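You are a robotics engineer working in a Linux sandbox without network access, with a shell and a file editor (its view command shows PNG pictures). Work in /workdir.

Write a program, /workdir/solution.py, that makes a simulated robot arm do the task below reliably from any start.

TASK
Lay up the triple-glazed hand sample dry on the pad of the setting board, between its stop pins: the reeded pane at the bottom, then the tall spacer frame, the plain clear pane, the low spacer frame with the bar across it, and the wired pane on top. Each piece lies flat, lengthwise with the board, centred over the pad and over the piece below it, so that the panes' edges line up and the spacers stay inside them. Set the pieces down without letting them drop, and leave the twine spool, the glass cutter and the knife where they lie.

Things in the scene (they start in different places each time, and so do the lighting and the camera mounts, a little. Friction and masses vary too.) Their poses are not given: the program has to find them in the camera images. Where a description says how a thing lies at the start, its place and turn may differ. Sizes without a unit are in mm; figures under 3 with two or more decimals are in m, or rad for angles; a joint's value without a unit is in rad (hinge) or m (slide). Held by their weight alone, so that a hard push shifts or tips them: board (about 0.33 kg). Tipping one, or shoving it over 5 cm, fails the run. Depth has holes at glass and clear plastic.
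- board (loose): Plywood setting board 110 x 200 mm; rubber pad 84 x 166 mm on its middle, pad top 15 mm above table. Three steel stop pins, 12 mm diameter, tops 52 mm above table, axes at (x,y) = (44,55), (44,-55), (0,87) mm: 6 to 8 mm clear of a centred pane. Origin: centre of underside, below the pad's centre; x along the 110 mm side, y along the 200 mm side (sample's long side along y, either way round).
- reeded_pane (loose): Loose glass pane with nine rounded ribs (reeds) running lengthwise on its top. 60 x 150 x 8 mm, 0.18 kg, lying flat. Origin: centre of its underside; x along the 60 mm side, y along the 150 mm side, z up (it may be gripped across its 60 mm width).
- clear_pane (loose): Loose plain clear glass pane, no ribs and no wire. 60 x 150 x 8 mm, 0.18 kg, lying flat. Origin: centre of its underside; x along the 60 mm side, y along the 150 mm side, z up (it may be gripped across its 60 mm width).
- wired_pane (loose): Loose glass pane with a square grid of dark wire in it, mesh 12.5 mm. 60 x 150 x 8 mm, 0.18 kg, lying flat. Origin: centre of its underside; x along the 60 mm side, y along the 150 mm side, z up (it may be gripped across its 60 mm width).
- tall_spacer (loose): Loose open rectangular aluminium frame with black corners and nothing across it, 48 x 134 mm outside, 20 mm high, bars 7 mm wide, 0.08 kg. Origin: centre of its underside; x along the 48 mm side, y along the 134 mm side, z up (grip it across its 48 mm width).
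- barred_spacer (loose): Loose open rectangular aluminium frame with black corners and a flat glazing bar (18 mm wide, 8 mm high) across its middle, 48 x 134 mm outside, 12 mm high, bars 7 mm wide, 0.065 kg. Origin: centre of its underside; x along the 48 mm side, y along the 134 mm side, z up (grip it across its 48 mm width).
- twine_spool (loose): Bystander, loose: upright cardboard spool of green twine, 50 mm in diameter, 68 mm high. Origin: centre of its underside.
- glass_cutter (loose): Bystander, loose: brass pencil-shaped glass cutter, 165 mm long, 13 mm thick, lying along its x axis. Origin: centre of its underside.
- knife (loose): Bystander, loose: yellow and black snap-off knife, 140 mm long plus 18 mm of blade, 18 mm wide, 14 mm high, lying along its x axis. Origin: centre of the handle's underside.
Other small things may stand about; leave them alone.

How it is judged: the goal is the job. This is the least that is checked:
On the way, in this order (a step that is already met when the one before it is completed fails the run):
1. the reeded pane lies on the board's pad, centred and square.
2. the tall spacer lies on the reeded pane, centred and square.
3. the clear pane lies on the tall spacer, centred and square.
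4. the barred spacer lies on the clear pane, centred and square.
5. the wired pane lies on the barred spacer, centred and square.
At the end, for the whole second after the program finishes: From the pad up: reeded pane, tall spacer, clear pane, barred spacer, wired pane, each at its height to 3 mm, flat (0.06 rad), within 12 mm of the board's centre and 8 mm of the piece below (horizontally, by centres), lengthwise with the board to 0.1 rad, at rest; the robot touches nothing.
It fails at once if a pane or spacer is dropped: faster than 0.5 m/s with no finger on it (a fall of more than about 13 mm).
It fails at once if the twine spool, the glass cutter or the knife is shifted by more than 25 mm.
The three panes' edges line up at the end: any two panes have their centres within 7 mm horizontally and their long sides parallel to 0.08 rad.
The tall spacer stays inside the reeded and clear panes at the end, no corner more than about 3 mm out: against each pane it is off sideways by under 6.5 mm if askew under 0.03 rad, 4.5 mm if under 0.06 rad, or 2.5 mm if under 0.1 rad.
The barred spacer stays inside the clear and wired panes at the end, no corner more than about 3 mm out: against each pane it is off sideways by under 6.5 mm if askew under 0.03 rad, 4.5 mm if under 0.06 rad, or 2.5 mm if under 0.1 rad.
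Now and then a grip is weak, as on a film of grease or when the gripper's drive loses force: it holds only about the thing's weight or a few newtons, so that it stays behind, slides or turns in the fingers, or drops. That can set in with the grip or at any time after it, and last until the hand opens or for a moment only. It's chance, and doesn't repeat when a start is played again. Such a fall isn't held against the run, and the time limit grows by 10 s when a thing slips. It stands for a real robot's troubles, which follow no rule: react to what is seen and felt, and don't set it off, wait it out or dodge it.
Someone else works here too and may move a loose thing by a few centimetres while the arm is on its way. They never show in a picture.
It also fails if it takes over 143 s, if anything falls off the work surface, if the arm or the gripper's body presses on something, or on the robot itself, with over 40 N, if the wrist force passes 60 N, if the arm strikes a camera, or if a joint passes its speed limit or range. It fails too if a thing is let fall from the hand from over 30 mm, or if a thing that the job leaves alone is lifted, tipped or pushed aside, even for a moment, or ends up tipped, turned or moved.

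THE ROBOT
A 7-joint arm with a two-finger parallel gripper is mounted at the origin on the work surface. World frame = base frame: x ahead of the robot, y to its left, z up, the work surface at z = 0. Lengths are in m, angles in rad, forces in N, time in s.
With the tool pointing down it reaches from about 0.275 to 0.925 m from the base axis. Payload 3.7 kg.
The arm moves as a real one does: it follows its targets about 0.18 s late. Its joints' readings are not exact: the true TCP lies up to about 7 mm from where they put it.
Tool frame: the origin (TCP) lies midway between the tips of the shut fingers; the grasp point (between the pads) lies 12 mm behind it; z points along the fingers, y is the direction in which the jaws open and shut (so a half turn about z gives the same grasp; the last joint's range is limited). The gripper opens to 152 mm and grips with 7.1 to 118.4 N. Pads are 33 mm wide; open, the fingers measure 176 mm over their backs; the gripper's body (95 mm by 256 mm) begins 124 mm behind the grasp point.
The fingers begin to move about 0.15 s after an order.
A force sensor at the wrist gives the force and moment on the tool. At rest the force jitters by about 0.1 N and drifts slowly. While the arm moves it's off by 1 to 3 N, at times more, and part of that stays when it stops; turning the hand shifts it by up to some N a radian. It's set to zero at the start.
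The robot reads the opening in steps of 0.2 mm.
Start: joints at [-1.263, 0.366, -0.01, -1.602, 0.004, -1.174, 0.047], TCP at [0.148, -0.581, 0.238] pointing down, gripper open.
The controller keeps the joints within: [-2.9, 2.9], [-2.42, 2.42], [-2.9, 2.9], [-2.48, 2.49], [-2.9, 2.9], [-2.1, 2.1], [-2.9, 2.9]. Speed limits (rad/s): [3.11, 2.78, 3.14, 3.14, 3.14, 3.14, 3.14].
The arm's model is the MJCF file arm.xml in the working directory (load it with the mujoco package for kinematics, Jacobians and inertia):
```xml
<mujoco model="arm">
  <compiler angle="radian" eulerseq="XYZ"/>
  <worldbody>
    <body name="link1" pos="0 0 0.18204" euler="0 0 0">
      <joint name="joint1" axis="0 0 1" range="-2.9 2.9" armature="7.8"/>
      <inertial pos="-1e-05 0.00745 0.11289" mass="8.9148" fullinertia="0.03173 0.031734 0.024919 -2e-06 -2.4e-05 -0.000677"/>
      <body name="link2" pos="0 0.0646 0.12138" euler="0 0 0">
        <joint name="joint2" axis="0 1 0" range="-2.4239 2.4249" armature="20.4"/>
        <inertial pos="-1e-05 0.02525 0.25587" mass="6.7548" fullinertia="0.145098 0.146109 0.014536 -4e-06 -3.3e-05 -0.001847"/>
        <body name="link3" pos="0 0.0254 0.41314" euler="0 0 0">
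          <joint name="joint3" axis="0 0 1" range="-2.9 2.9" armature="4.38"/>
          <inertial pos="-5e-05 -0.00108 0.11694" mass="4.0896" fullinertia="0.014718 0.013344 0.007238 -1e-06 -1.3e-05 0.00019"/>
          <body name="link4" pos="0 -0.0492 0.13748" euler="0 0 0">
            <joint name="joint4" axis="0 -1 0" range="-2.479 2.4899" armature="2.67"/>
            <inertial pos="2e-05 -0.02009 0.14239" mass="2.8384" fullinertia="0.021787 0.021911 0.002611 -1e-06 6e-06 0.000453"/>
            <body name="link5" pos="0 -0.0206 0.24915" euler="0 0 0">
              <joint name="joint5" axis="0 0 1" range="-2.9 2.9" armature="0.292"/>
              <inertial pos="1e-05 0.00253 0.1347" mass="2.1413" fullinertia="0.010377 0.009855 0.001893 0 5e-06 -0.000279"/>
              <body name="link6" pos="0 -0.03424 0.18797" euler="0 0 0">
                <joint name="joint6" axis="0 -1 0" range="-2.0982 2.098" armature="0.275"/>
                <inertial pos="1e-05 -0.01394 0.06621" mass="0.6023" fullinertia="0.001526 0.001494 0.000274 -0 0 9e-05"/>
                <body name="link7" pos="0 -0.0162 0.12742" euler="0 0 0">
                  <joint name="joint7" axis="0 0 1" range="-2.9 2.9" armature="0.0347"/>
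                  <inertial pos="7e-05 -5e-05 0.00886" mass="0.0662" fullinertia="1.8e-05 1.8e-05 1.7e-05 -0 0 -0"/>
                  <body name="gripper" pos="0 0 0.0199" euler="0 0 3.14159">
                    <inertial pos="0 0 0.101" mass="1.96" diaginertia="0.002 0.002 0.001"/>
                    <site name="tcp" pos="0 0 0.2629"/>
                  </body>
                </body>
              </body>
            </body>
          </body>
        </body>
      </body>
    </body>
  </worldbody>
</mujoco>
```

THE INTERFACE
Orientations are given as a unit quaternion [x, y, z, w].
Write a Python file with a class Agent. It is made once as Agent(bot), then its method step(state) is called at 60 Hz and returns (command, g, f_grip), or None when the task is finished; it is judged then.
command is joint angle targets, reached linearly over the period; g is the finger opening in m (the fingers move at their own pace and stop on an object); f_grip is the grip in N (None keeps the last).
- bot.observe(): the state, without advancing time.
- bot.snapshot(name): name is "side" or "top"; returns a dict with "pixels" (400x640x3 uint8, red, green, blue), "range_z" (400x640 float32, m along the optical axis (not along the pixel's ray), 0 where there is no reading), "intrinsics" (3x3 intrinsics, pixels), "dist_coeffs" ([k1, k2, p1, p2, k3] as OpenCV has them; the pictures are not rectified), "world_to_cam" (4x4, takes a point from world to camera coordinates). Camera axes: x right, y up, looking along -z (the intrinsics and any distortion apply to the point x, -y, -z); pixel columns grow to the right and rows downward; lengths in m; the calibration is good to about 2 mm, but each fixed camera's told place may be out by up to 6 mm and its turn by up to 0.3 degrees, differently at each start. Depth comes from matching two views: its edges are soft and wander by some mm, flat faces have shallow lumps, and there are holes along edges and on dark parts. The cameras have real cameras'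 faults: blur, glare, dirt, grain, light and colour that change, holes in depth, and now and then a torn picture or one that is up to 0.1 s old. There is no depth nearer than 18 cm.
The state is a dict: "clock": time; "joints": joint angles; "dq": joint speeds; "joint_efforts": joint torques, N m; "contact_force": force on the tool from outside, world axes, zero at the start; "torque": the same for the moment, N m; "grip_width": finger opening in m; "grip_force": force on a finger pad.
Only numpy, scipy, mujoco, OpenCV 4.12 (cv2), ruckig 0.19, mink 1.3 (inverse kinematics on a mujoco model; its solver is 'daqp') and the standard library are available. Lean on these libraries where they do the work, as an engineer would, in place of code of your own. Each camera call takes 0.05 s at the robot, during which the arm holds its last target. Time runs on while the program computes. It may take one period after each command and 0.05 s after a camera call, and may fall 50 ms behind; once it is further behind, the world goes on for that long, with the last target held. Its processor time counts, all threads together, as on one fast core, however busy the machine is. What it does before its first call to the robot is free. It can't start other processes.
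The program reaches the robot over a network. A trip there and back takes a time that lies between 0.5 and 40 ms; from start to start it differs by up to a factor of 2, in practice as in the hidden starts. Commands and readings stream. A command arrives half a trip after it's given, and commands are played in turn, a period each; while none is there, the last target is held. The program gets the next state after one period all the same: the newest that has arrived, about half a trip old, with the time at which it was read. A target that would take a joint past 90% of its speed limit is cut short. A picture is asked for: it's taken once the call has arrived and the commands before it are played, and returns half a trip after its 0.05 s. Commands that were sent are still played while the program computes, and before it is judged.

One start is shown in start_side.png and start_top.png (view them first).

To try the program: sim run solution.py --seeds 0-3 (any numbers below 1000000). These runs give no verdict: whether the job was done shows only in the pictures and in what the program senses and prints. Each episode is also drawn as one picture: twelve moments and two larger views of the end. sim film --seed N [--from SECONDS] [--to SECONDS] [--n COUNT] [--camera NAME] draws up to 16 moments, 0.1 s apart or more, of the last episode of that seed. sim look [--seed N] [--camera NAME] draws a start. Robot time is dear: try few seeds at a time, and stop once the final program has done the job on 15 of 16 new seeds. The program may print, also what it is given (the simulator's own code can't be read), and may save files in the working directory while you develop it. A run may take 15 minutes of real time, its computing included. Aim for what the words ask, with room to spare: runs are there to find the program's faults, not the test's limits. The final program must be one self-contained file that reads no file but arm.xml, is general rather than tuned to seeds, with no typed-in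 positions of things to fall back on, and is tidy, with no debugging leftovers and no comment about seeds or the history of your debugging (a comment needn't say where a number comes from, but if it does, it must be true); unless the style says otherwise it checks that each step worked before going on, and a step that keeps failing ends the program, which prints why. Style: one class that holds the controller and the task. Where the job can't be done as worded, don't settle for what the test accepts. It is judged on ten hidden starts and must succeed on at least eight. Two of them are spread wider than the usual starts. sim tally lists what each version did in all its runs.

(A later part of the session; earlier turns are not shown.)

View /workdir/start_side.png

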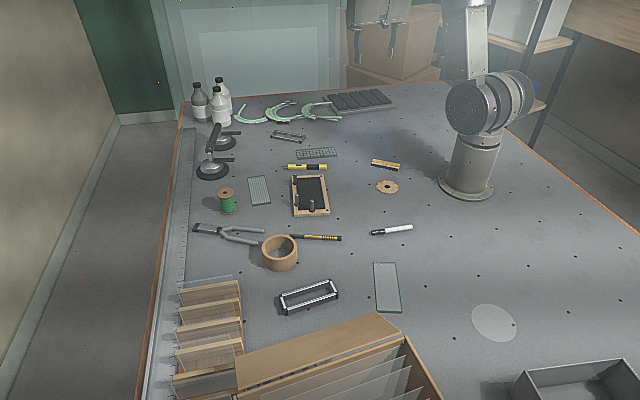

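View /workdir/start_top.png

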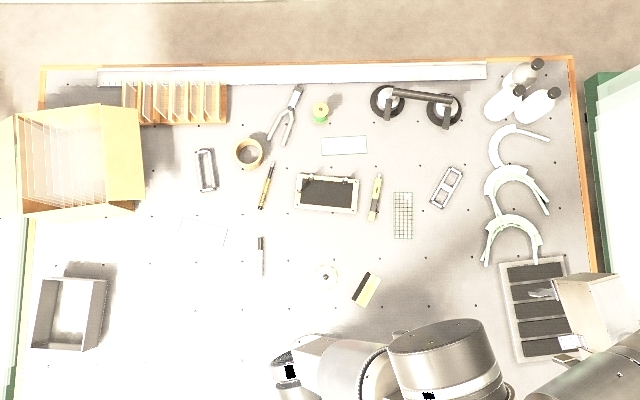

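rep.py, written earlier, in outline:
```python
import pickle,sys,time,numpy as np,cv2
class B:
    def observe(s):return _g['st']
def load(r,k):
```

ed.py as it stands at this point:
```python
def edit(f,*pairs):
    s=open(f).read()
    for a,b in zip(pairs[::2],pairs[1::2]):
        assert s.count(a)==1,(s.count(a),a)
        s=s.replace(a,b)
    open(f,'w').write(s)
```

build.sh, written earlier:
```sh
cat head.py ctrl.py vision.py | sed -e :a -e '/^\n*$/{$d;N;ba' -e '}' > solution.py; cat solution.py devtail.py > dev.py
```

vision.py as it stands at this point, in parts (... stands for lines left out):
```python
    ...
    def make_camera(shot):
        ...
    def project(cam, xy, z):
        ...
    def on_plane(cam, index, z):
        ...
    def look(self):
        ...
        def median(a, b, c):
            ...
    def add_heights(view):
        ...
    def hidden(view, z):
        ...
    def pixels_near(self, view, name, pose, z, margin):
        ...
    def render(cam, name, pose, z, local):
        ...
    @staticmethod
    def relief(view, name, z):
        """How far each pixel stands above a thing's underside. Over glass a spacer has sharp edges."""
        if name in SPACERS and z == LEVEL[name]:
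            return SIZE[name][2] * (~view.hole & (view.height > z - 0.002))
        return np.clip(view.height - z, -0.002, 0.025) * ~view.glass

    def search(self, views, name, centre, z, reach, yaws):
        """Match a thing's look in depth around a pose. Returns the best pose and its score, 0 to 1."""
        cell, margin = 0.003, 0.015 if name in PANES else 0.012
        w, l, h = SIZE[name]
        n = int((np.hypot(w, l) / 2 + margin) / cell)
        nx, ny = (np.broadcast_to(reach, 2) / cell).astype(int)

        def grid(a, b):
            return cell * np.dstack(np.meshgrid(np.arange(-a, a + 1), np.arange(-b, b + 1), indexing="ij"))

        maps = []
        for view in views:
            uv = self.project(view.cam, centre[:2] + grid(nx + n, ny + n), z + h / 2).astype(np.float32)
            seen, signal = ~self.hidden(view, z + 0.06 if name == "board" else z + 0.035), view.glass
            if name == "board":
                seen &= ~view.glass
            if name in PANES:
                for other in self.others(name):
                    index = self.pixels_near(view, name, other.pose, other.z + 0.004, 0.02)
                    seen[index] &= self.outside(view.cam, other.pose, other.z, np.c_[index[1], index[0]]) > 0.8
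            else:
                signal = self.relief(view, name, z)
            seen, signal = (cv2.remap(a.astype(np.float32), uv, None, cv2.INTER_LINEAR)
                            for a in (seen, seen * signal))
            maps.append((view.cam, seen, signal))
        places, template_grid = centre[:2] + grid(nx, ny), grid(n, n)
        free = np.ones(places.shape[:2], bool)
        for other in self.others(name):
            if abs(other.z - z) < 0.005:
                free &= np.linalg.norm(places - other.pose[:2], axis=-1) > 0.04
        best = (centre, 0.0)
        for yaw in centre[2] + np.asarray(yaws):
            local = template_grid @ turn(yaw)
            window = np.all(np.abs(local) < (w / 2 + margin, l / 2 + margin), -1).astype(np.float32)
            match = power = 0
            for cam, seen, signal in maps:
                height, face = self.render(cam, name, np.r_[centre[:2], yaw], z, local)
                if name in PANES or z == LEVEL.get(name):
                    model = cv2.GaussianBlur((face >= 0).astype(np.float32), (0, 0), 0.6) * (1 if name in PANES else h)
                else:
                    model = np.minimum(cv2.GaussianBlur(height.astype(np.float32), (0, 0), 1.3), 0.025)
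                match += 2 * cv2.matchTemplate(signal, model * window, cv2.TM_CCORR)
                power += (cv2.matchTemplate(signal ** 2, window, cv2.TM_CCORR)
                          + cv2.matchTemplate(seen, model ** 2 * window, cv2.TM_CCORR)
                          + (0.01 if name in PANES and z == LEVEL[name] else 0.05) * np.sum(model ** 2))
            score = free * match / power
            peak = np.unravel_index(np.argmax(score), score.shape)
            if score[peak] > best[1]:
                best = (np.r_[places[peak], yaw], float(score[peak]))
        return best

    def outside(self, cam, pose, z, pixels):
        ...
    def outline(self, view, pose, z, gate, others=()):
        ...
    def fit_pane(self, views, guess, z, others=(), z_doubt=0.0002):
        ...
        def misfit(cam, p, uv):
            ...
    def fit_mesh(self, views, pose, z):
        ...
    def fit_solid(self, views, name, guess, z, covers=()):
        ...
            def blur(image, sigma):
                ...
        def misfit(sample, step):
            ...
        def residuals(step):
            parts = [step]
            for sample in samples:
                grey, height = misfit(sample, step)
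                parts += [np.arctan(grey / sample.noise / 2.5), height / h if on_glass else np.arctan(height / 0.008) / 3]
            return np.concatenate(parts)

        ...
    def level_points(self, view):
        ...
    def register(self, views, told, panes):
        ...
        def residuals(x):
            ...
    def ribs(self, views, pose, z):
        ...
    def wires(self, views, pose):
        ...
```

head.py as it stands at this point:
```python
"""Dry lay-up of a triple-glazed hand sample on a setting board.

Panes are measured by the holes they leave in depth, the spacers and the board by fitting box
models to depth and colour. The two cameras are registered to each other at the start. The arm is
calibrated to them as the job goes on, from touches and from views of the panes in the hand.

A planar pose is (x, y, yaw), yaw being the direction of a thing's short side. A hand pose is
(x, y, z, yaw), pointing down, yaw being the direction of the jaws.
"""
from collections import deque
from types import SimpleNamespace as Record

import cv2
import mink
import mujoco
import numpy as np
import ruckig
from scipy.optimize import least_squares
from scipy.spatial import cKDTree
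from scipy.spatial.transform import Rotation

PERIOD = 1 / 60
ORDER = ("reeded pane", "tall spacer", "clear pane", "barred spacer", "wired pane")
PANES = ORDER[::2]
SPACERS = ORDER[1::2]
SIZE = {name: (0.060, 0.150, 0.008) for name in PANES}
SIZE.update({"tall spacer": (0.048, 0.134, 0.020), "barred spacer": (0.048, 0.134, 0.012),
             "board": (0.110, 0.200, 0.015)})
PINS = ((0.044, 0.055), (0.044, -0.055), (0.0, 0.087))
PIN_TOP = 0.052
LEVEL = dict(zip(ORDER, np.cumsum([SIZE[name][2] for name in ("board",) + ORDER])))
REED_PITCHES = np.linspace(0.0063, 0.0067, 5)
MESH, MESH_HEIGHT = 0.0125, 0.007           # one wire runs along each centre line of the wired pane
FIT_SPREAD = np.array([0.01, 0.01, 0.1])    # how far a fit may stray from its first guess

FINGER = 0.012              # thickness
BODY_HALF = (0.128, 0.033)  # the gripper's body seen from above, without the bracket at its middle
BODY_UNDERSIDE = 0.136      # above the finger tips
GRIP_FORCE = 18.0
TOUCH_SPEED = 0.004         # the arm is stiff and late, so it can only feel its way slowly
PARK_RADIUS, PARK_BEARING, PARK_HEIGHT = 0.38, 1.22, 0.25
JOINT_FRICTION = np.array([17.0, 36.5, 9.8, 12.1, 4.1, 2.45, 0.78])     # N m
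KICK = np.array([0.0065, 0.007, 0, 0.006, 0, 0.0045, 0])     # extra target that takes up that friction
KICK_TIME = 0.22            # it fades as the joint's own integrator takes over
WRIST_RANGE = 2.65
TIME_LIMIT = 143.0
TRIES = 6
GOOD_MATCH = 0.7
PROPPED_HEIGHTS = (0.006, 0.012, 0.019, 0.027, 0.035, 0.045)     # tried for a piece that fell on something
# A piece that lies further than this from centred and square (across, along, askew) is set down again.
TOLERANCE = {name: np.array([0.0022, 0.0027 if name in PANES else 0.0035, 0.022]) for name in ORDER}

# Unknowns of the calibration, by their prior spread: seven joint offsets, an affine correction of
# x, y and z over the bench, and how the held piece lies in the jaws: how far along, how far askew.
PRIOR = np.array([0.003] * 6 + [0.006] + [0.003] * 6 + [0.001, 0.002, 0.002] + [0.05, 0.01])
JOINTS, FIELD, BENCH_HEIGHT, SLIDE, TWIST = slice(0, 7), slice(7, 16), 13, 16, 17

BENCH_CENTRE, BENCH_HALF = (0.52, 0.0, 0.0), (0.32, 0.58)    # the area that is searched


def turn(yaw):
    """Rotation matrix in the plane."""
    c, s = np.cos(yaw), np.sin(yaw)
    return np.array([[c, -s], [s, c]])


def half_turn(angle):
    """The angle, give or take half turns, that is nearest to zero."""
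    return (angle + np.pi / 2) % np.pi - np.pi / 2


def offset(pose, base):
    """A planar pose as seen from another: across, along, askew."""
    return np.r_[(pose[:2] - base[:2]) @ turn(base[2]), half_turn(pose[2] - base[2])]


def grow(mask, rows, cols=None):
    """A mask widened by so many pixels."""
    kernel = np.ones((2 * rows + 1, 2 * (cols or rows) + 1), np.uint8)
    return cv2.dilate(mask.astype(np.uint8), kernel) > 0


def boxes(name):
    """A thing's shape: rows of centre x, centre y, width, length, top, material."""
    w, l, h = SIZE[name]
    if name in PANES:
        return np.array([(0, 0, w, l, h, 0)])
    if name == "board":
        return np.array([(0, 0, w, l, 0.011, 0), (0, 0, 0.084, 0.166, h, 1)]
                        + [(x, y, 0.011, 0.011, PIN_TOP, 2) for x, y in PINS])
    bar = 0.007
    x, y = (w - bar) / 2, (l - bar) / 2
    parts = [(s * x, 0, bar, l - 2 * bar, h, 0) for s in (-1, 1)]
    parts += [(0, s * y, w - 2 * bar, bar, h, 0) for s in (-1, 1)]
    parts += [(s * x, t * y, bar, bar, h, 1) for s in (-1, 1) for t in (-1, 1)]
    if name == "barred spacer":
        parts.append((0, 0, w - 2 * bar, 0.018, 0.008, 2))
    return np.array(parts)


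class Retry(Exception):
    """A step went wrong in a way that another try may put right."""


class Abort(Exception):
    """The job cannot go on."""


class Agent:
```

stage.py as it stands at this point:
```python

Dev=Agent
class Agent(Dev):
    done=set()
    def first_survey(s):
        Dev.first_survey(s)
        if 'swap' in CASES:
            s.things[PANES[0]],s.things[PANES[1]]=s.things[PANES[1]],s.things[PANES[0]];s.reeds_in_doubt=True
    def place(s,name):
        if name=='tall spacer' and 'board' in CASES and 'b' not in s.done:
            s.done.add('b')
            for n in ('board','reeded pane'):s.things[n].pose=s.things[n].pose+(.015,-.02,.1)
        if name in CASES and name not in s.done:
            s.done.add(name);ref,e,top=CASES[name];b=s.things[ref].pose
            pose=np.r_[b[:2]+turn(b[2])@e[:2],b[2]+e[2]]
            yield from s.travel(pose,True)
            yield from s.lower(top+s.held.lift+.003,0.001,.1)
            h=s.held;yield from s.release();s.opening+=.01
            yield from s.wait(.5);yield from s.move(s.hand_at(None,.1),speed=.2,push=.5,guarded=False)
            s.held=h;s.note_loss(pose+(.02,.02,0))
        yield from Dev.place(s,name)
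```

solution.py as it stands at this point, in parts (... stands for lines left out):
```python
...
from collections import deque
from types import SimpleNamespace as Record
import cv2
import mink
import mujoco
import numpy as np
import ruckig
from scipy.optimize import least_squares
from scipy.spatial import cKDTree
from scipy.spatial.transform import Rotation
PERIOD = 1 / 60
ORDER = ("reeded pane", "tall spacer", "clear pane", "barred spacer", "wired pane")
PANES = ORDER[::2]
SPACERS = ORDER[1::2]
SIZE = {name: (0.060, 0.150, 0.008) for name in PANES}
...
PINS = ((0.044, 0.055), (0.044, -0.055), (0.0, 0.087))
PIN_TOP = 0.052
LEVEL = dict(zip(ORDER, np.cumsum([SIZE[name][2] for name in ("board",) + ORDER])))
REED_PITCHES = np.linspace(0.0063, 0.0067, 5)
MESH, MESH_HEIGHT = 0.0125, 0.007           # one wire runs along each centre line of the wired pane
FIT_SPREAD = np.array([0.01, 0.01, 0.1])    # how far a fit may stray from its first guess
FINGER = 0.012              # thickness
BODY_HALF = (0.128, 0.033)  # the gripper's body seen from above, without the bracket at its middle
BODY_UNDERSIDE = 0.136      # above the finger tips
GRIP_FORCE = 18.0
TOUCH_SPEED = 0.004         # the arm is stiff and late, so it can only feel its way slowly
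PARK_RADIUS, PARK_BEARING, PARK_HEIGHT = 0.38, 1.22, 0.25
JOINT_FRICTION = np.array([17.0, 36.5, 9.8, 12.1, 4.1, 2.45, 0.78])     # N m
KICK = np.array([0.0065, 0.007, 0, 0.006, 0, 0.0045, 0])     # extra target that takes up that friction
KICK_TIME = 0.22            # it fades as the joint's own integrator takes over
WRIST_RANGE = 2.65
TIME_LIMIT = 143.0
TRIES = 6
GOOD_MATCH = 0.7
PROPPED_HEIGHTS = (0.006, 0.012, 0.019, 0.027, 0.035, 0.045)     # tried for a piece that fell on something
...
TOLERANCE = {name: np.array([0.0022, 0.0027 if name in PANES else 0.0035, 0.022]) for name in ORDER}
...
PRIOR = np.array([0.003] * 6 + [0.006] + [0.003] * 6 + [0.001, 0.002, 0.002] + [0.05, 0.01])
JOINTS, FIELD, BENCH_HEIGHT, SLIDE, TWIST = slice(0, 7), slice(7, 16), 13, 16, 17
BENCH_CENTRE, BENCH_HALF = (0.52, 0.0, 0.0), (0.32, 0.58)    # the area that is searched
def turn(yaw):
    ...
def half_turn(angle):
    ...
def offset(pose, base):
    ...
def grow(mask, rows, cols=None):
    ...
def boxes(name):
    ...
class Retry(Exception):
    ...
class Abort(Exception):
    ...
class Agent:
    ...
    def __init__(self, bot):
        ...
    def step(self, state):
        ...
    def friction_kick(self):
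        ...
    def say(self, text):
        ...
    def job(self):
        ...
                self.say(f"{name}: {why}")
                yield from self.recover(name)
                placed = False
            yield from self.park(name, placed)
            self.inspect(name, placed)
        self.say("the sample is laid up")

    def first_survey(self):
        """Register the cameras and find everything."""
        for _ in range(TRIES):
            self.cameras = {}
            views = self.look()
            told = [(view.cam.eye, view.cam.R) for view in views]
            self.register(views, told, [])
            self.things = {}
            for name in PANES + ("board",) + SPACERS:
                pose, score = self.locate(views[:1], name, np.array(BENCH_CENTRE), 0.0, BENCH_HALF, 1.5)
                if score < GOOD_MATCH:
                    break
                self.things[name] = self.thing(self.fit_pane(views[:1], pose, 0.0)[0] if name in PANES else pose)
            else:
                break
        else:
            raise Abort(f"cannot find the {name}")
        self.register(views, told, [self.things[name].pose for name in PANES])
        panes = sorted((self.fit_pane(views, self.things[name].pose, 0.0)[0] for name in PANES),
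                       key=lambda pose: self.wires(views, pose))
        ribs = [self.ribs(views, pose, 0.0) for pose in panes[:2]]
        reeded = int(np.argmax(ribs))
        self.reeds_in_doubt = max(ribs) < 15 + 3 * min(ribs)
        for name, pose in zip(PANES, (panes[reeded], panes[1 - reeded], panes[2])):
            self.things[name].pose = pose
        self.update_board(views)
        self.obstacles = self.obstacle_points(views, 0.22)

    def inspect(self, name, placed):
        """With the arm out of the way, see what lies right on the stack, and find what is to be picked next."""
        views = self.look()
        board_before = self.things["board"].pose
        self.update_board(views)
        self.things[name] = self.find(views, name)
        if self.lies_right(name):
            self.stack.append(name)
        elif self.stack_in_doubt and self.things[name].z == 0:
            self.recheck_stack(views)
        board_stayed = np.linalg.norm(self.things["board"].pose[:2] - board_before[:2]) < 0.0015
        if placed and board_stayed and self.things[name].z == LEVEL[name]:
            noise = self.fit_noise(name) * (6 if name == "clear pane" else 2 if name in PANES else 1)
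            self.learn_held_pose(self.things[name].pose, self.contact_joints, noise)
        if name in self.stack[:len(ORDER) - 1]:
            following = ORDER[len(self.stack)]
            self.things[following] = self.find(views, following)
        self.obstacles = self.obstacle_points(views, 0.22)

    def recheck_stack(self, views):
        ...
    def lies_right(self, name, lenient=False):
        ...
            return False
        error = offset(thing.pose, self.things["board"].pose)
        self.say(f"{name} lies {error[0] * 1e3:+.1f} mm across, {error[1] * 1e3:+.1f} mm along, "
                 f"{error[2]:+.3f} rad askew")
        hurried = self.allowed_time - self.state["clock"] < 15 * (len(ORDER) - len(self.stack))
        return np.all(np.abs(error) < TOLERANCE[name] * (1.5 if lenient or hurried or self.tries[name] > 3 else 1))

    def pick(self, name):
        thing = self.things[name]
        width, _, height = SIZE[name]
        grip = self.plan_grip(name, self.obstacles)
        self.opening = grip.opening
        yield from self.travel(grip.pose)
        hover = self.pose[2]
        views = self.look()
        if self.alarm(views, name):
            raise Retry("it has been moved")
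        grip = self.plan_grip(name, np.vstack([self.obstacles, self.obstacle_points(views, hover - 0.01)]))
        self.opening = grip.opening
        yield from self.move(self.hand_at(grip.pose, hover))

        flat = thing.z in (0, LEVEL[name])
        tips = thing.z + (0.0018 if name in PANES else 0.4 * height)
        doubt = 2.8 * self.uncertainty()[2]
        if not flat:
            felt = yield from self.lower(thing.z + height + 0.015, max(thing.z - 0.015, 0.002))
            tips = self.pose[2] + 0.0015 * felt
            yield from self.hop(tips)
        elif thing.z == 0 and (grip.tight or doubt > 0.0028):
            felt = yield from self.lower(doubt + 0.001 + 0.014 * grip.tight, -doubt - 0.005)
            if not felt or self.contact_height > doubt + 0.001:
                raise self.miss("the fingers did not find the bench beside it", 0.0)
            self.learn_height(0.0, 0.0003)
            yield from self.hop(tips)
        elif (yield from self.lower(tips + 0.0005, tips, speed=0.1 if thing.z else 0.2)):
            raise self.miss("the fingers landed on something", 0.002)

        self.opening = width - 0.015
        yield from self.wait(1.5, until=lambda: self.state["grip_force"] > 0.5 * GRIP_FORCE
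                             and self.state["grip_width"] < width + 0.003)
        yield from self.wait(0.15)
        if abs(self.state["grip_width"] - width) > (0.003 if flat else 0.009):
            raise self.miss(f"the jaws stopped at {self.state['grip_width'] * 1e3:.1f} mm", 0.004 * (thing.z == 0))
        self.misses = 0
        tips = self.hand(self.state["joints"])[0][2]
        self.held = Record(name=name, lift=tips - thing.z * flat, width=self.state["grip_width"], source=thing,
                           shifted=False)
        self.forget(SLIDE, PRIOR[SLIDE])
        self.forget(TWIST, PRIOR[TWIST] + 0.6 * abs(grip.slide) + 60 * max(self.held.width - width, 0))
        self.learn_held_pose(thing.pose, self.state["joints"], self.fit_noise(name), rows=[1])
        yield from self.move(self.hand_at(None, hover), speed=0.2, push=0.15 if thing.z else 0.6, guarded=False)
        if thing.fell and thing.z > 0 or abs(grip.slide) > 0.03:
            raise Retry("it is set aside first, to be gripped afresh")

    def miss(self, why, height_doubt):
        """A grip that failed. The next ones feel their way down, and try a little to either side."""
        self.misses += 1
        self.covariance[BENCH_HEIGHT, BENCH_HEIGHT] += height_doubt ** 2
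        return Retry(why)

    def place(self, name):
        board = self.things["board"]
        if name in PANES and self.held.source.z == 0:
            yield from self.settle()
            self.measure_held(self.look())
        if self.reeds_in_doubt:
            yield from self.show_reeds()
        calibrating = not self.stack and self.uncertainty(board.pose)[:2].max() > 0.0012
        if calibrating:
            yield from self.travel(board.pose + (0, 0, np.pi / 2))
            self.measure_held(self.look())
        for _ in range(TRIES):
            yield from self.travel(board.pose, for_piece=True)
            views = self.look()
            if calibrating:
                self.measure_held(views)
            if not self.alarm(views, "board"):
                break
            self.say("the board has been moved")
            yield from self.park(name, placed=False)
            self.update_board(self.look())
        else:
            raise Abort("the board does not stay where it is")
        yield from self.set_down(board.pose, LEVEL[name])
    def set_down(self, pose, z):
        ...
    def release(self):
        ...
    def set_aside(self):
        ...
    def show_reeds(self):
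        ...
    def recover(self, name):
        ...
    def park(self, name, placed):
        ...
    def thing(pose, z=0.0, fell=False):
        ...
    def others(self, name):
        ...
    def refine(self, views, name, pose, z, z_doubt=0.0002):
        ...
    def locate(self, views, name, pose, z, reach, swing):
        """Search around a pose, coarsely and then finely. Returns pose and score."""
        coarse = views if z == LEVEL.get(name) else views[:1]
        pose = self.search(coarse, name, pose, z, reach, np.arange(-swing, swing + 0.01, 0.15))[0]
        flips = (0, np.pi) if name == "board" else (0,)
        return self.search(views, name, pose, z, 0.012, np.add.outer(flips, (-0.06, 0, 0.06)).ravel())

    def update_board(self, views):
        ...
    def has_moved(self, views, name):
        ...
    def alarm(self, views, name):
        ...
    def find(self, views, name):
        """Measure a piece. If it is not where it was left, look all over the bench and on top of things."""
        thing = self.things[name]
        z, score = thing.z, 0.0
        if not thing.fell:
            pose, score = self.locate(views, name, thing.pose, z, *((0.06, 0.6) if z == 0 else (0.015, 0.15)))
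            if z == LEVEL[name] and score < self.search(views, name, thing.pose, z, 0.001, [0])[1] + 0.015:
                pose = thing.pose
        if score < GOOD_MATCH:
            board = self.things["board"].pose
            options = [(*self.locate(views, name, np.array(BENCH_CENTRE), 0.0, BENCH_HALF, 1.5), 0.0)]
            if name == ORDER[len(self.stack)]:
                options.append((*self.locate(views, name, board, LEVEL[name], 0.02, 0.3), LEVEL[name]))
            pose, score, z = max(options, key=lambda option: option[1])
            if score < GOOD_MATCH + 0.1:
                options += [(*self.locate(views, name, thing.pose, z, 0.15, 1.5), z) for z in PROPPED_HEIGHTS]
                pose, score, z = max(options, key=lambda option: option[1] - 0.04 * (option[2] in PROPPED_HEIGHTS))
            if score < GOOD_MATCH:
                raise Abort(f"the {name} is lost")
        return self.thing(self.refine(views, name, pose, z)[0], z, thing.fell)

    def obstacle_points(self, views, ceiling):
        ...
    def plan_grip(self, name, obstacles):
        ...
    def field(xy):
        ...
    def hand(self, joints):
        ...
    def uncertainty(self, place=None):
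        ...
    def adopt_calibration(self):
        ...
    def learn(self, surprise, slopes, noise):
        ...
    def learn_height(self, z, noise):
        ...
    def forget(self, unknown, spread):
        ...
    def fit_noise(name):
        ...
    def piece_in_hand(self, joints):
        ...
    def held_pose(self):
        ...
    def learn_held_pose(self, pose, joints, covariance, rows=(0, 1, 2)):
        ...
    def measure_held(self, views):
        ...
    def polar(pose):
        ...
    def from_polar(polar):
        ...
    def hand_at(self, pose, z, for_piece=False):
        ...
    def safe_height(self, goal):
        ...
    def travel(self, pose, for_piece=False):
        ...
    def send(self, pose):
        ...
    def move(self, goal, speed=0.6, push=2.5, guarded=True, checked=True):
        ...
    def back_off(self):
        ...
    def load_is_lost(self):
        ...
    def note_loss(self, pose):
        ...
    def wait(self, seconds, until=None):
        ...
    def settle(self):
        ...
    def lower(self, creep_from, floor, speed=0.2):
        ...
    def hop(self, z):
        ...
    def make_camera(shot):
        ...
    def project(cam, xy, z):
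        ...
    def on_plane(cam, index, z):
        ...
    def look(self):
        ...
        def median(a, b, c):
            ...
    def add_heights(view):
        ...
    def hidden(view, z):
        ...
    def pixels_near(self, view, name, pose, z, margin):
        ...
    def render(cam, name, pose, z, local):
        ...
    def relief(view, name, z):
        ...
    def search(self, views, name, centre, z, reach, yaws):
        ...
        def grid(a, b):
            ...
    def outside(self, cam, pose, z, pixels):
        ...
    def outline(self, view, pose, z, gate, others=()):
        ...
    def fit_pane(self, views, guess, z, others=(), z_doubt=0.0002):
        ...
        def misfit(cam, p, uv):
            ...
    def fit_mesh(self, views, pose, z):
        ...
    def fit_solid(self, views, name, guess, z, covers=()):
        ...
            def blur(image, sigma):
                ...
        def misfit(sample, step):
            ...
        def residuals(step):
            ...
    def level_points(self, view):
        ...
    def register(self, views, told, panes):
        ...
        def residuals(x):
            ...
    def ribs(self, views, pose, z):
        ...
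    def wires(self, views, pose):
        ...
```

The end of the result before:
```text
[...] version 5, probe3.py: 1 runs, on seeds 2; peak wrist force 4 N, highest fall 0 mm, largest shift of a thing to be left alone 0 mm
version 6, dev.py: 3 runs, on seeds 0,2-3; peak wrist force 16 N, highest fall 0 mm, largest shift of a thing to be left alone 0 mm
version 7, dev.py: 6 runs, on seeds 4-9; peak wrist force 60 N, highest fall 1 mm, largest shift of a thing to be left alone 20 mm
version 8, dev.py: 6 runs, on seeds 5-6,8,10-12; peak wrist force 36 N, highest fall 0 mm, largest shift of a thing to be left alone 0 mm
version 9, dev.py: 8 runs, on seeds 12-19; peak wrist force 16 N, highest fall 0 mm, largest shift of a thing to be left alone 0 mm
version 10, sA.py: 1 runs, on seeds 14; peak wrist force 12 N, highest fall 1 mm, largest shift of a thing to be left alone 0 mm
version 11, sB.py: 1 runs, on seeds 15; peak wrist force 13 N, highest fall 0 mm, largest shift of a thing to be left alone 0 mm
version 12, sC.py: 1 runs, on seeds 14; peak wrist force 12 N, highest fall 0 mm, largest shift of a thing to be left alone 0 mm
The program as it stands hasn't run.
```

```bash
cd /workdir && cat > ev4.py <<'E'
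from rep import *
import glob
class Bot:
    def __init__(s,sn): s.sn={n:[d for m,d in sn if m==n] for n in('top','side')};s.i=0
    def observe(s):return B().observe()
    def snapshot(s,n): s.i+=1;return s.sn[n][s.i%3]
def extra(a,V,n,p):
    # share of bare bench inside the frame, and height stats on the bars
    v=V[0];idx=a.pixels_near(v,n,p,SIZE[n][2]/2,0.012)
    loc=(a.on_plane(v.cam,idx,SIZE[n][2]/2)-p[:2])@turn(p[2])
    h,f=a.render(v.cam,n,p,0,loc)
    return np.corrcoef(h[~v.hole[idx]],v.height[idx][~v.hole[idx]])[0,1]
def show(tag,a,V):
    C=np.array(BENCH_CENTRE);T=a.things;s=tag
    for n in SPACERS:
        a.things={};p,own=a.locate(V[:1],n,T[n].pose,0,.02,.15);own2=a.locate(V,n,T[n].pose,0,.02,.15)[1]
        a.things=dict(T)
        oth=a.others;a.others=lambda m:oth(m)+[T[n]];q,ru=a.locate(V[:1],n,C,0,BENCH_HALF,1.5);ru2=a.locate(V,n,q,0,.01,.15)[1];del a.others
        s+=' | %s top %.2f/%.2f both %.2f/%.2f corr %.2f/%.2f'%(n[:4],own,ru,own2,ru2,extra(a,V,n,p),extra(a,V,n,q))
    a.things=T;print(s,flush=True)
for k in range(12):
    a=Agent(Bot(pickle.load(open('data/g%02d.pkl'%k,'rb'))['snaps']));a.first_survey();show('g%02d '%k,a,a.look())
for f in sorted(glob.glob('data/r????_00.pkl'))[:]:
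    r=f[6:10];a,V=load(r,1);_,V0=load(r,0)
    for v,w in zip(V0,V):v.cam=w.cam;a.add_heights(v)
    show(r,a,V0)
E
python ev4.py
```

View /workdir/start_top.png

```text
g00  | tall top 0.92/0.76 both 0.94/0.76 corr 0.77/0.16 | barr top 0.88/0.68 both 0.87/0.63 corr 0.71/0.43
g01  | tall top 0.90/0.76 both 0.93/0.70 corr 0.79/0.07 | barr top 0.89/0.72 both 0.90/0.16 corr 0.68/0.12
g02  | tall top 0.93/0.75 both 0.91/0.69 corr 0.77/0.07 | barr top 0.85/0.70 both 0.89/0.14 corr 0.65/0.13
g03  | tall top 0.92/0.76 both 0.93/0.64 corr 0.73/0.42 | barr top 0.89/0.72 both 0.91/0.25 corr 0.65/0.09
g04  | tall top 0.91/0.74 both 0.93/0.71 corr 0.76/0.42 | barr top 0.88/0.69 both 0.83/0.21 corr 0.66/0.11
g05  | tall top 0.91/0.82 both 0.94/0.52 corr 0.74/-0.03 | barr top 0.86/0.74 both 0.89/0.62 corr 0.66/0.40
g06  | tall top 0.92/0.79 both 0.93/0.78 corr 0.77/0.11 | barr top 0.89/0.76 both 0.90/0.39 corr 0.68/0.13
g07  | tall top 0.92/0.72 both 0.91/0.75 corr 0.75/0.42 | barr top 0.88/0.71 both 0.87/0.65 corr 0.70/0.36
g08  | tall top 0.89/0.69 both 0.91/0.63 corr 0.69/0.02 | barr top 0.84/0.74 both 0.90/0.73 corr 0.58/0.16
g09  | tall top 0.91/0.78 both 0.92/0.64 corr 0.74/0.42 | barr top 0.89/0.71 both 0.89/0.20 corr 0.68/0.11
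g10  | tall top 0.92/0.64 both 0.91/0.14 corr 0.76/0.05 | barr top 0.89/0.80 both 0.90/0.23 corr 0.67/0.08
g11  | tall top 0.92/0.65 both 0.93/0.15 corr 0.77/0.10 | barr top 0.87/0.67 both 0.89/0.60 corr 0.63/0.37
1156 | tall top 0.92/0.78 both 0.93/0.77 corr 0.78/0.10 | barr top 0.88/0.77 both 0.89/0.41 corr 0.67/0.13
1246 | tall top 0.91/0.74 both 0.94/0.70 corr 0.70/0.42 | barr top 0.87/0.75 both 0.89/0.70 corr 0.63/0.17
1492 | tall top 0.91/0.80 both 0.93/0.72 corr 0.76/0.15 | barr top 0.81/0.76 both 0.90/0.76 corr 0.60/0.09
2368 | tall top 0.91/0.80 both 0.93/0.72 corr 0.76/0.15 | barr top 0.81/0.76 both 0.90/0.76 corr 0.60/0.09
2583 | tall top 0.91/0.81 both 0.92/0.47 corr 0.75/-0.05 | barr top 0.88/0.73 both 0.90/0.21 corr 0.66/0.11
2616 | tall top 0.93/0.72 both 0.92/0.58 corr 0.73/0.22 | barr top 0.87/0.69 both 0.88/0.66 corr 0.69/0.39
2888 | tall top 0.91/0.73 both 0.93/0.63 corr 0.75/0.47 | barr top 0.89/0.69 both 0.89/0.71 corr 0.65/0.41
3302 | tall top 0.92/0.69 both 0.91/0.64 corr 0.75/0.03 | barr top 0.88/0.71 both 0.87/0.66 corr 0.69/0.36
3515 | tall top 0.91/0.74 both 0.94/0.70 corr 0.70/0.42 | barr top 0.87/0.75 both 0.89/0.70 corr 0.63/0.17
3975 | tall top 0.93/0.77 both 0.91/0.64 corr 0.77/0.08 | barr top 0.89/0.70 both 0.90/0.59 corr 0.66/0.04
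6737 | tall top 0.91/0.73 both 0.93/0.69 corr 0.75/0.39 | barr top 0.88/0.74 both 0.82/0.25 corr 0.69/0.11
6741 | tall top 0.92/0.71 both 0.93/0.55 corr 0.76/0.03 | barr top 0.87/0.71 both 0.88/0.20 corr 0.63/0.12
7468 | tall top 0.93/0.72 both 0.92/0.58 corr 0.73/0.22 | barr top 0.87/0.69 both 0.88/0.66 corr 0.69/0.39
8914 | tall top 0.91/0.72 both 0.93/0.17 corr 0.76/0.07 | barr top 0.86/0.75 both 0.89/0.27 corr 0.62/0.10
9214 | tall top 0.90/0.77 both 0.93/0.66 corr 0.70/0.08 | barr top 0.89/0.74 both 0.86/0.14 corr 0.71/0.17
9226 | tall top 0.91/0.72 both 0.93/0.67 corr 0.75/0.42 | barr top 0.83/0.70 both 0.84/0.66 corr 0.53/0.32
9578 | tall top 0.91/0.74 both 0.94/0.70 corr 0.70/0.42 | barr top 0.87/0.75 both 0.89/0.70 corr 0.63/0.17
```

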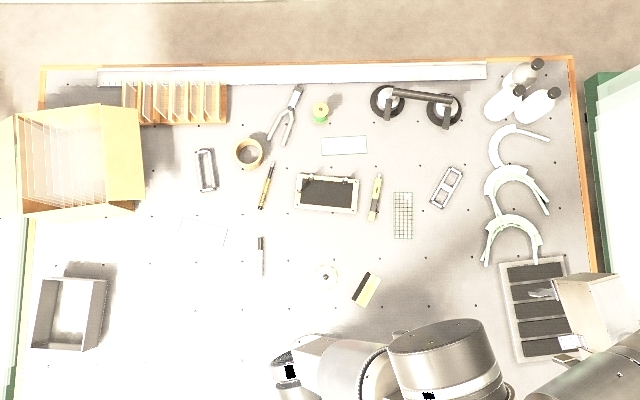

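```bash
cd /workdir && cp ctrl.py ctrl.bak && cp vision.py vision.bak && cat > e1.py <<'E'
from ed import edit
edit('vision.py','''    def search(self, views, name, centre, z, reach, yaws):
        """Match a thing's look in depth around a pose. Returns the best pose and its score, 0 to 1."""
''','''    def search(self, views, name, centre, z, reach, yaws):
        """The best match of a thing's look in depth around a pose: its pose and its score, 0 to 1."""
        return next(self.matches(views, name, centre, z, reach, yaws))

    def matches(self, views, name, centre, z, reach, yaws):
        """Yield poses and scores of separate matches, the best first."""
''',
'''        best = (centre, 0.0)
        for yaw in centre[2] + np.asarray(yaws):
''','''        yaws, scores = centre[2] + np.asarray(yaws), []
        for yaw in yaws:
''',
'''            score = free * match / power
            peak = np.unravel_index(np.argmax(score), score.shape)
            if score[peak] > best[1]:
                best = (np.r_[places[peak], yaw], float(score[peak]))
        return best
''','''            scores.append(match / power)
        best = np.max(scores, 0)
        while True:
            i, j = np.unravel_index(np.argmax(best * free), best.shape)
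            yield np.r_[places[i, j], yaws[np.argmax([score[i, j] for score in scores])]], best[i, j] * free[i, j]
            free &= np.linalg.norm(places - places[i, j], axis=-1) > 0.06
''',
'''                parts += [np.arctan(grey / sample.noise / 2.5), height / h if on_glass else np.arctan(height / 0.008) / 3]
''','''                parts.append(np.arctan(grey / sample.noise / 2.5))
                parts.append(height / h if on_glass else np.arctan(height / 0.008) / 3)
''')
edit('head.py','from collections import deque\n','from collections import deque\nfrom itertools import islice\n')
s=open('ctrl.py').read()
a=s.index('    def first_survey');b=s.index('    def inspect')
s=s[:a]+'''    def first_survey(self):
        """Find everything, and tell the panes apart."""
        for _ in range(TRIES):
            self.cameras, self.things = {}, {}
            views = self.look()
            missing = self.find_everything(views)
            if missing is None:
                break
        else:
            raise Abort(f"cannot find the {missing}")
        panes = sorted((self.fit_pane(views, self.things[name].pose, 0.0)[0] for name in PANES),
                       key=lambda pose: self.wires(views, pose))
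        ribs = [self.ribs(views, pose, 0.0) for pose in panes[:2]]
        reeded = int(np.argmax(ribs))
        self.reeds_in_doubt = max(ribs) < 15 + 3 * min(ribs)
        for name, pose in zip(PANES, (panes[reeded], panes[1 - reeded], panes[2])):
            self.things[name].pose = pose
        self.update_board(views)
        self.obstacles = self.obstacle_points(views, 0.22)

    def find_everything(self, views):
        """Find three panes from above, register the cameras on them, then find the rest. Returns what is missing."""
        told = [(view.cam.eye, view.cam.R) for view in views]
        self.register(views, told, [])
        for name in PANES + ("board",) + SPACERS:
            if name == "board":
                self.register(views, told, [self.things[pane].pose for pane in PANES])
            trusted = views if name in SPACERS else views[:1]
            pose, score = self.locate(trusted, name, np.array(BENCH_CENTRE), 0.0, BENCH_HALF, 1.5)
            if score < GOOD_MATCH:
                return name
            self.things[name] = self.thing(self.fit_pane(trusted, pose, 0.0)[0] if name in PANES else pose)
        return None

'''+s[b:]
a=s.index('    def pick(');b=s.index('    def miss(')
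s=s[:a]+'''    def pick(self, name):
        thing = self.things[name]
        grip = self.plan_grip(name, self.obstacles)
        self.opening = grip.opening
        yield from self.travel(grip.pose)
        hover = self.pose[2]
        views = self.look()
        if self.alarm(views, name):
            raise Retry("it has been moved")
        grip = self.plan_grip(name, np.vstack([self.obstacles, self.obstacle_points(views, hover - 0.01)]))
        self.opening = grip.opening
        yield from self.move(self.hand_at(grip.pose, hover))
        yield from self.reach_down(name, grip)
        yield from self.close_on(name, grip)
        yield from self.move(self.hand_at(None, hover), speed=0.2, push=0.15 if thing.z else 0.6, guarded=False)
        if thing.fell and thing.z > 0 or abs(grip.slide) > 0.03:
            raise Retry("it is set aside first, to be gripped afresh")

    def reach_down(self, name, grip):
        """Lower the open fingers on either side of a piece, feeling the way where the height is in doubt."""
        thing, height = self.things[name], SIZE[name][2]
        tips = thing.z + (0.0018 if name in PANES else 0.4 * height)
        doubt = 2.8 * self.uncertainty()[2]
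        if thing.z in PROPPED_HEIGHTS:
            felt = yield from self.lower(thing.z + height + 0.015, max(thing.z - 0.015, 0.002))
            yield from self.hop(self.pose[2] + 0.0015 * felt)
            if felt and self.misses and self.over_board_edge():
                yield from self.sweep_off_board()
        elif thing.z == 0 and (grip.tight or thing.fell or doubt > 0.0028):
            felt = yield from self.lower(doubt + 0.001 + 0.014 * (grip.tight or thing.fell), -doubt - 0.005)
            if felt and thing.fell and self.contact_height > 0.008 and self.over_board_edge():
                yield from self.hop(self.pose[2] + 0.001)
                yield from self.sweep_off_board()
            if not felt or self.contact_height > doubt + 0.001:
                raise self.miss("the fingers did not find the bench beside it", 0.0)
            self.learn_height(0.0, 0.0003)
            yield from self.hop(tips)
        elif (yield from self.lower(tips + 0.0005, tips, speed=0.1 if thing.z else 0.2)):
            raise self.miss("the fingers landed on something", 0.002)

    def over_board_edge(self):
        """Whether one open finger is over the board and the other is beside it."""
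        jaws = turn(self.pose[3]) @ ((self.opening + FINGER) / 2, 0)
        board = self.things["board"].pose
        places = [np.abs(offset(np.r_[self.pose[:2] + side * jaws, 0], board)[:2]) for side in (1, -1)]
        return sum(np.all(place < np.divide(SIZE["board"][:2], 2) + FINGER) for place in places) == 1

    def sweep_off_board(self):
        """Push a piece that has fallen on the board's edge on to the bench, with the finger that is behind it."""
        jaws = turn(self.pose[3])[:, 0]
        away = jaws * np.sign(jaws @ (self.pose[:2] - self.things["board"].pose[:2]))
        yield from self.move(self.pose + np.r_[0.04 * away, 0, 0], speed=0.03, push=0.2)
        raise Retry("it lay on the board's edge, and has been pushed off")

    def close_on(self, name, grip):
        thing, width = self.things[name], SIZE[name][0]
        flat = thing.z not in PROPPED_HEIGHTS
        self.opening = width - 0.015
        yield from self.wait(1.5, until=lambda: self.state["grip_force"] > 0.5 * GRIP_FORCE
                             and self.state["grip_width"] < width + 0.003)
        yield from self.wait(0.15)
        if abs(self.state["grip_width"] - width) > (0.003 if flat else 0.009):
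            raise self.miss(f"the jaws stopped at {self.state['grip_width'] * 1e3:.1f} mm", 0.004 * (thing.z == 0))
        self.misses = 0
        tips = self.hand(self.state["joints"])[0][2]
        self.held = Record(name=name, lift=tips - thing.z * flat, width=self.state["grip_width"], source=thing,
                           shifted=False)
        self.forget(SLIDE, PRIOR[SLIDE])
        self.forget(TWIST, PRIOR[TWIST] + 0.6 * abs(grip.slide) + 60 * max(self.held.width - width, 0))
        self.learn_held_pose(thing.pose, self.state["joints"], self.fit_noise(name), rows=[1])

'''+s[b:]
open('ctrl.py','w').write(s)
edit('ctrl.py','''        """Search around a pose, coarsely and then finely. Returns pose and score."""
        coarse = views if z == LEVEL.get(name) else views[:1]
        pose = self.search(coarse, name, pose, z, reach, np.arange(-swing, swing + 0.01, 0.15))[0]
        flips = (0, np.pi) if name == "board" else (0,)
        return self.search(views, name, pose, z, 0.012, np.add.outer(flips, (-0.06, 0, 0.06)).ravel())
''','''        """Search around a pose coarsely, then weigh the likeliest places with all views. Returns pose and score."""
        coarse = views if z == LEVEL.get(name) else views[:1]
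        matches = self.matches(coarse, name, pose, z, reach, np.arange(-swing, swing + 0.01, 0.15))
        rivals = 3 if name in SPACERS and np.max(reach) > 0.1 else 1
        yaws = np.add.outer((0, np.pi) if name == "board" else 0, (-0.06, 0, 0.06)).ravel()
        return max((self.search(views, name, rough, z, 0.012, yaws) for rough, _ in islice(matches, rivals)),
                   key=lambda match: match[1])
''',
'''If it is not where it was left, look all over the bench and on top of things.''','''If it is not where it was left, look further afield and on top of things.''',
'''self.locate(views, name, np.array(BENCH_CENTRE), 0.0, BENCH_HALF, 1.5), 0.0)]''','''self.locate(views, name, thing.pose, 0.0, 0.25, 1.5), 0.0)]''')
E
python e1.py && sh build.sh && python - <<'E'
from rep import *
import time
print(LEVEL, PROPPED_HEIGHTS)
class Bot:
    def __init__(s,sn): s.sn={n:[d for m,d in sn if m==n] for n in('top','side')};s.i=0
    def observe(s):return B().observe()
    def snapshot(s,n): s.i+=1;return s.sn[n][s.i%3]
for k in range(12):
    a=Agent(Bot(pickle.load(open('data/g%02d.pkl'%k,'rb'))['snaps']));t=time.process_time();a.first_survey();print(k,round(time.process_time()-t,2),[np.round(a.things[n].pose,3).tolist() for n in SPACERS+('board',)])
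E
(cat dev.py; echo "CASES={'reeded pane':('board',(-.066,0,.35),.015),'tall spacer':('board',(-.006,-.008,.12),.023)}"; cat stage.py) > sA.py; head -12 rep.py
```

```text
{'reeded pane': np.float64(0.015), 'tall spacer': np.float64(0.023), 'clear pane': np.float64(0.043), 'barred spacer': np.float64(0.051), 'wired pane': np.float64(0.063)} (0.006, 0.012, 0.019, 0.027, 0.035, 0.045)
0 6.13 [[0.556, 0.24, 1.29], [0.328, -0.387, -0.9], [0.708, 0.095, -0.196]]
1 6.64 [[0.502, 0.336, -1.56], [0.337, -0.321, -1.41], [0.558, -0.241, 0.134]]
2 6.48 [[0.544, -0.39, -1.26], [0.49, -0.075, -1.5], [0.404, -0.232, -0.192]]
3 5.81 [[0.421, -0.276, 0.69], [0.463, 0.252, -0.6], [0.583, 0.097, -0.119]]
4 5.31 [[0.442, 0.348, 1.41], [0.373, -0.408, -1.29], [0.419, -0.098, -0.088]]
5 6.68 [[0.514, -0.114, 1.29], [0.574, -0.402, -1.35], [0.437, 0.217, 0.12]]
6 5.13 [[0.565, -0.417, -0.6], [0.439, 0.267, 1.2], [0.338, -0.368, -0.048]]
7 5.89 [[0.661, -0.048, -1.41], [0.499, 0.438, 0.84], [0.377, -0.331, 0.112]]
8 6.33 [[0.469, -0.063, 1.41], [0.679, 0.105, 1.14], [0.527, 0.265, -0.111]]
9 5.96 [[0.616, -0.261, 0.3], [0.703, 0.102, -0.66], [0.582, 0.34, 0.114]]
10 6.02 [[0.484, 0.387, 0.09], [0.586, 0.078, 0.51], [0.496, -0.436, -0.143]]
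11 6.21 [[0.556, 0.276, -1.56], [0.601, -0.045, 1.5], [0.444, 0.049, -0.185]]
import pickle,sys,time,numpy as np,cv2
exec(open('solution.py').read())
np.set_printoptions(precision=1,suppress=True,linewidth=200);U=1e3
_g=pickle.load(open('data/g00.pkl','rb'));RAYS=[Agent.make_camera(_g['snaps'][i][1]).rays for i in (0,1)]
class B:
    def observe(s):return _g['st']
def load(r,k):
    d=pickle.load(open('data/r%s_%02d.pkl'%(r,k),'rb'));a=Agent(B());V=[]
    for v,rays in zip(d['V'],RAYS):
        w=Record(cam=Record(rays=rays,**v['cam']),grey=v['grey'],depth=v['depth'],hole=np.unpackbits(v['hole']).reshape(400,640)>0)
        w.glass=cv2.morphologyEx(w.hole.astype('u1'),cv2.MORPH_CLOSE,np.ones((3,3),'u1'))>0;V.append(a.add_heights(w))
    a.cameras=dict(top=V[0].cam,side=V[1].cam);a.things,a.stack,a.held,a.errors,a.covariance,a.state,a.pose=[d[k] for k in 'things stack held errors cov state pose'.split()]
```

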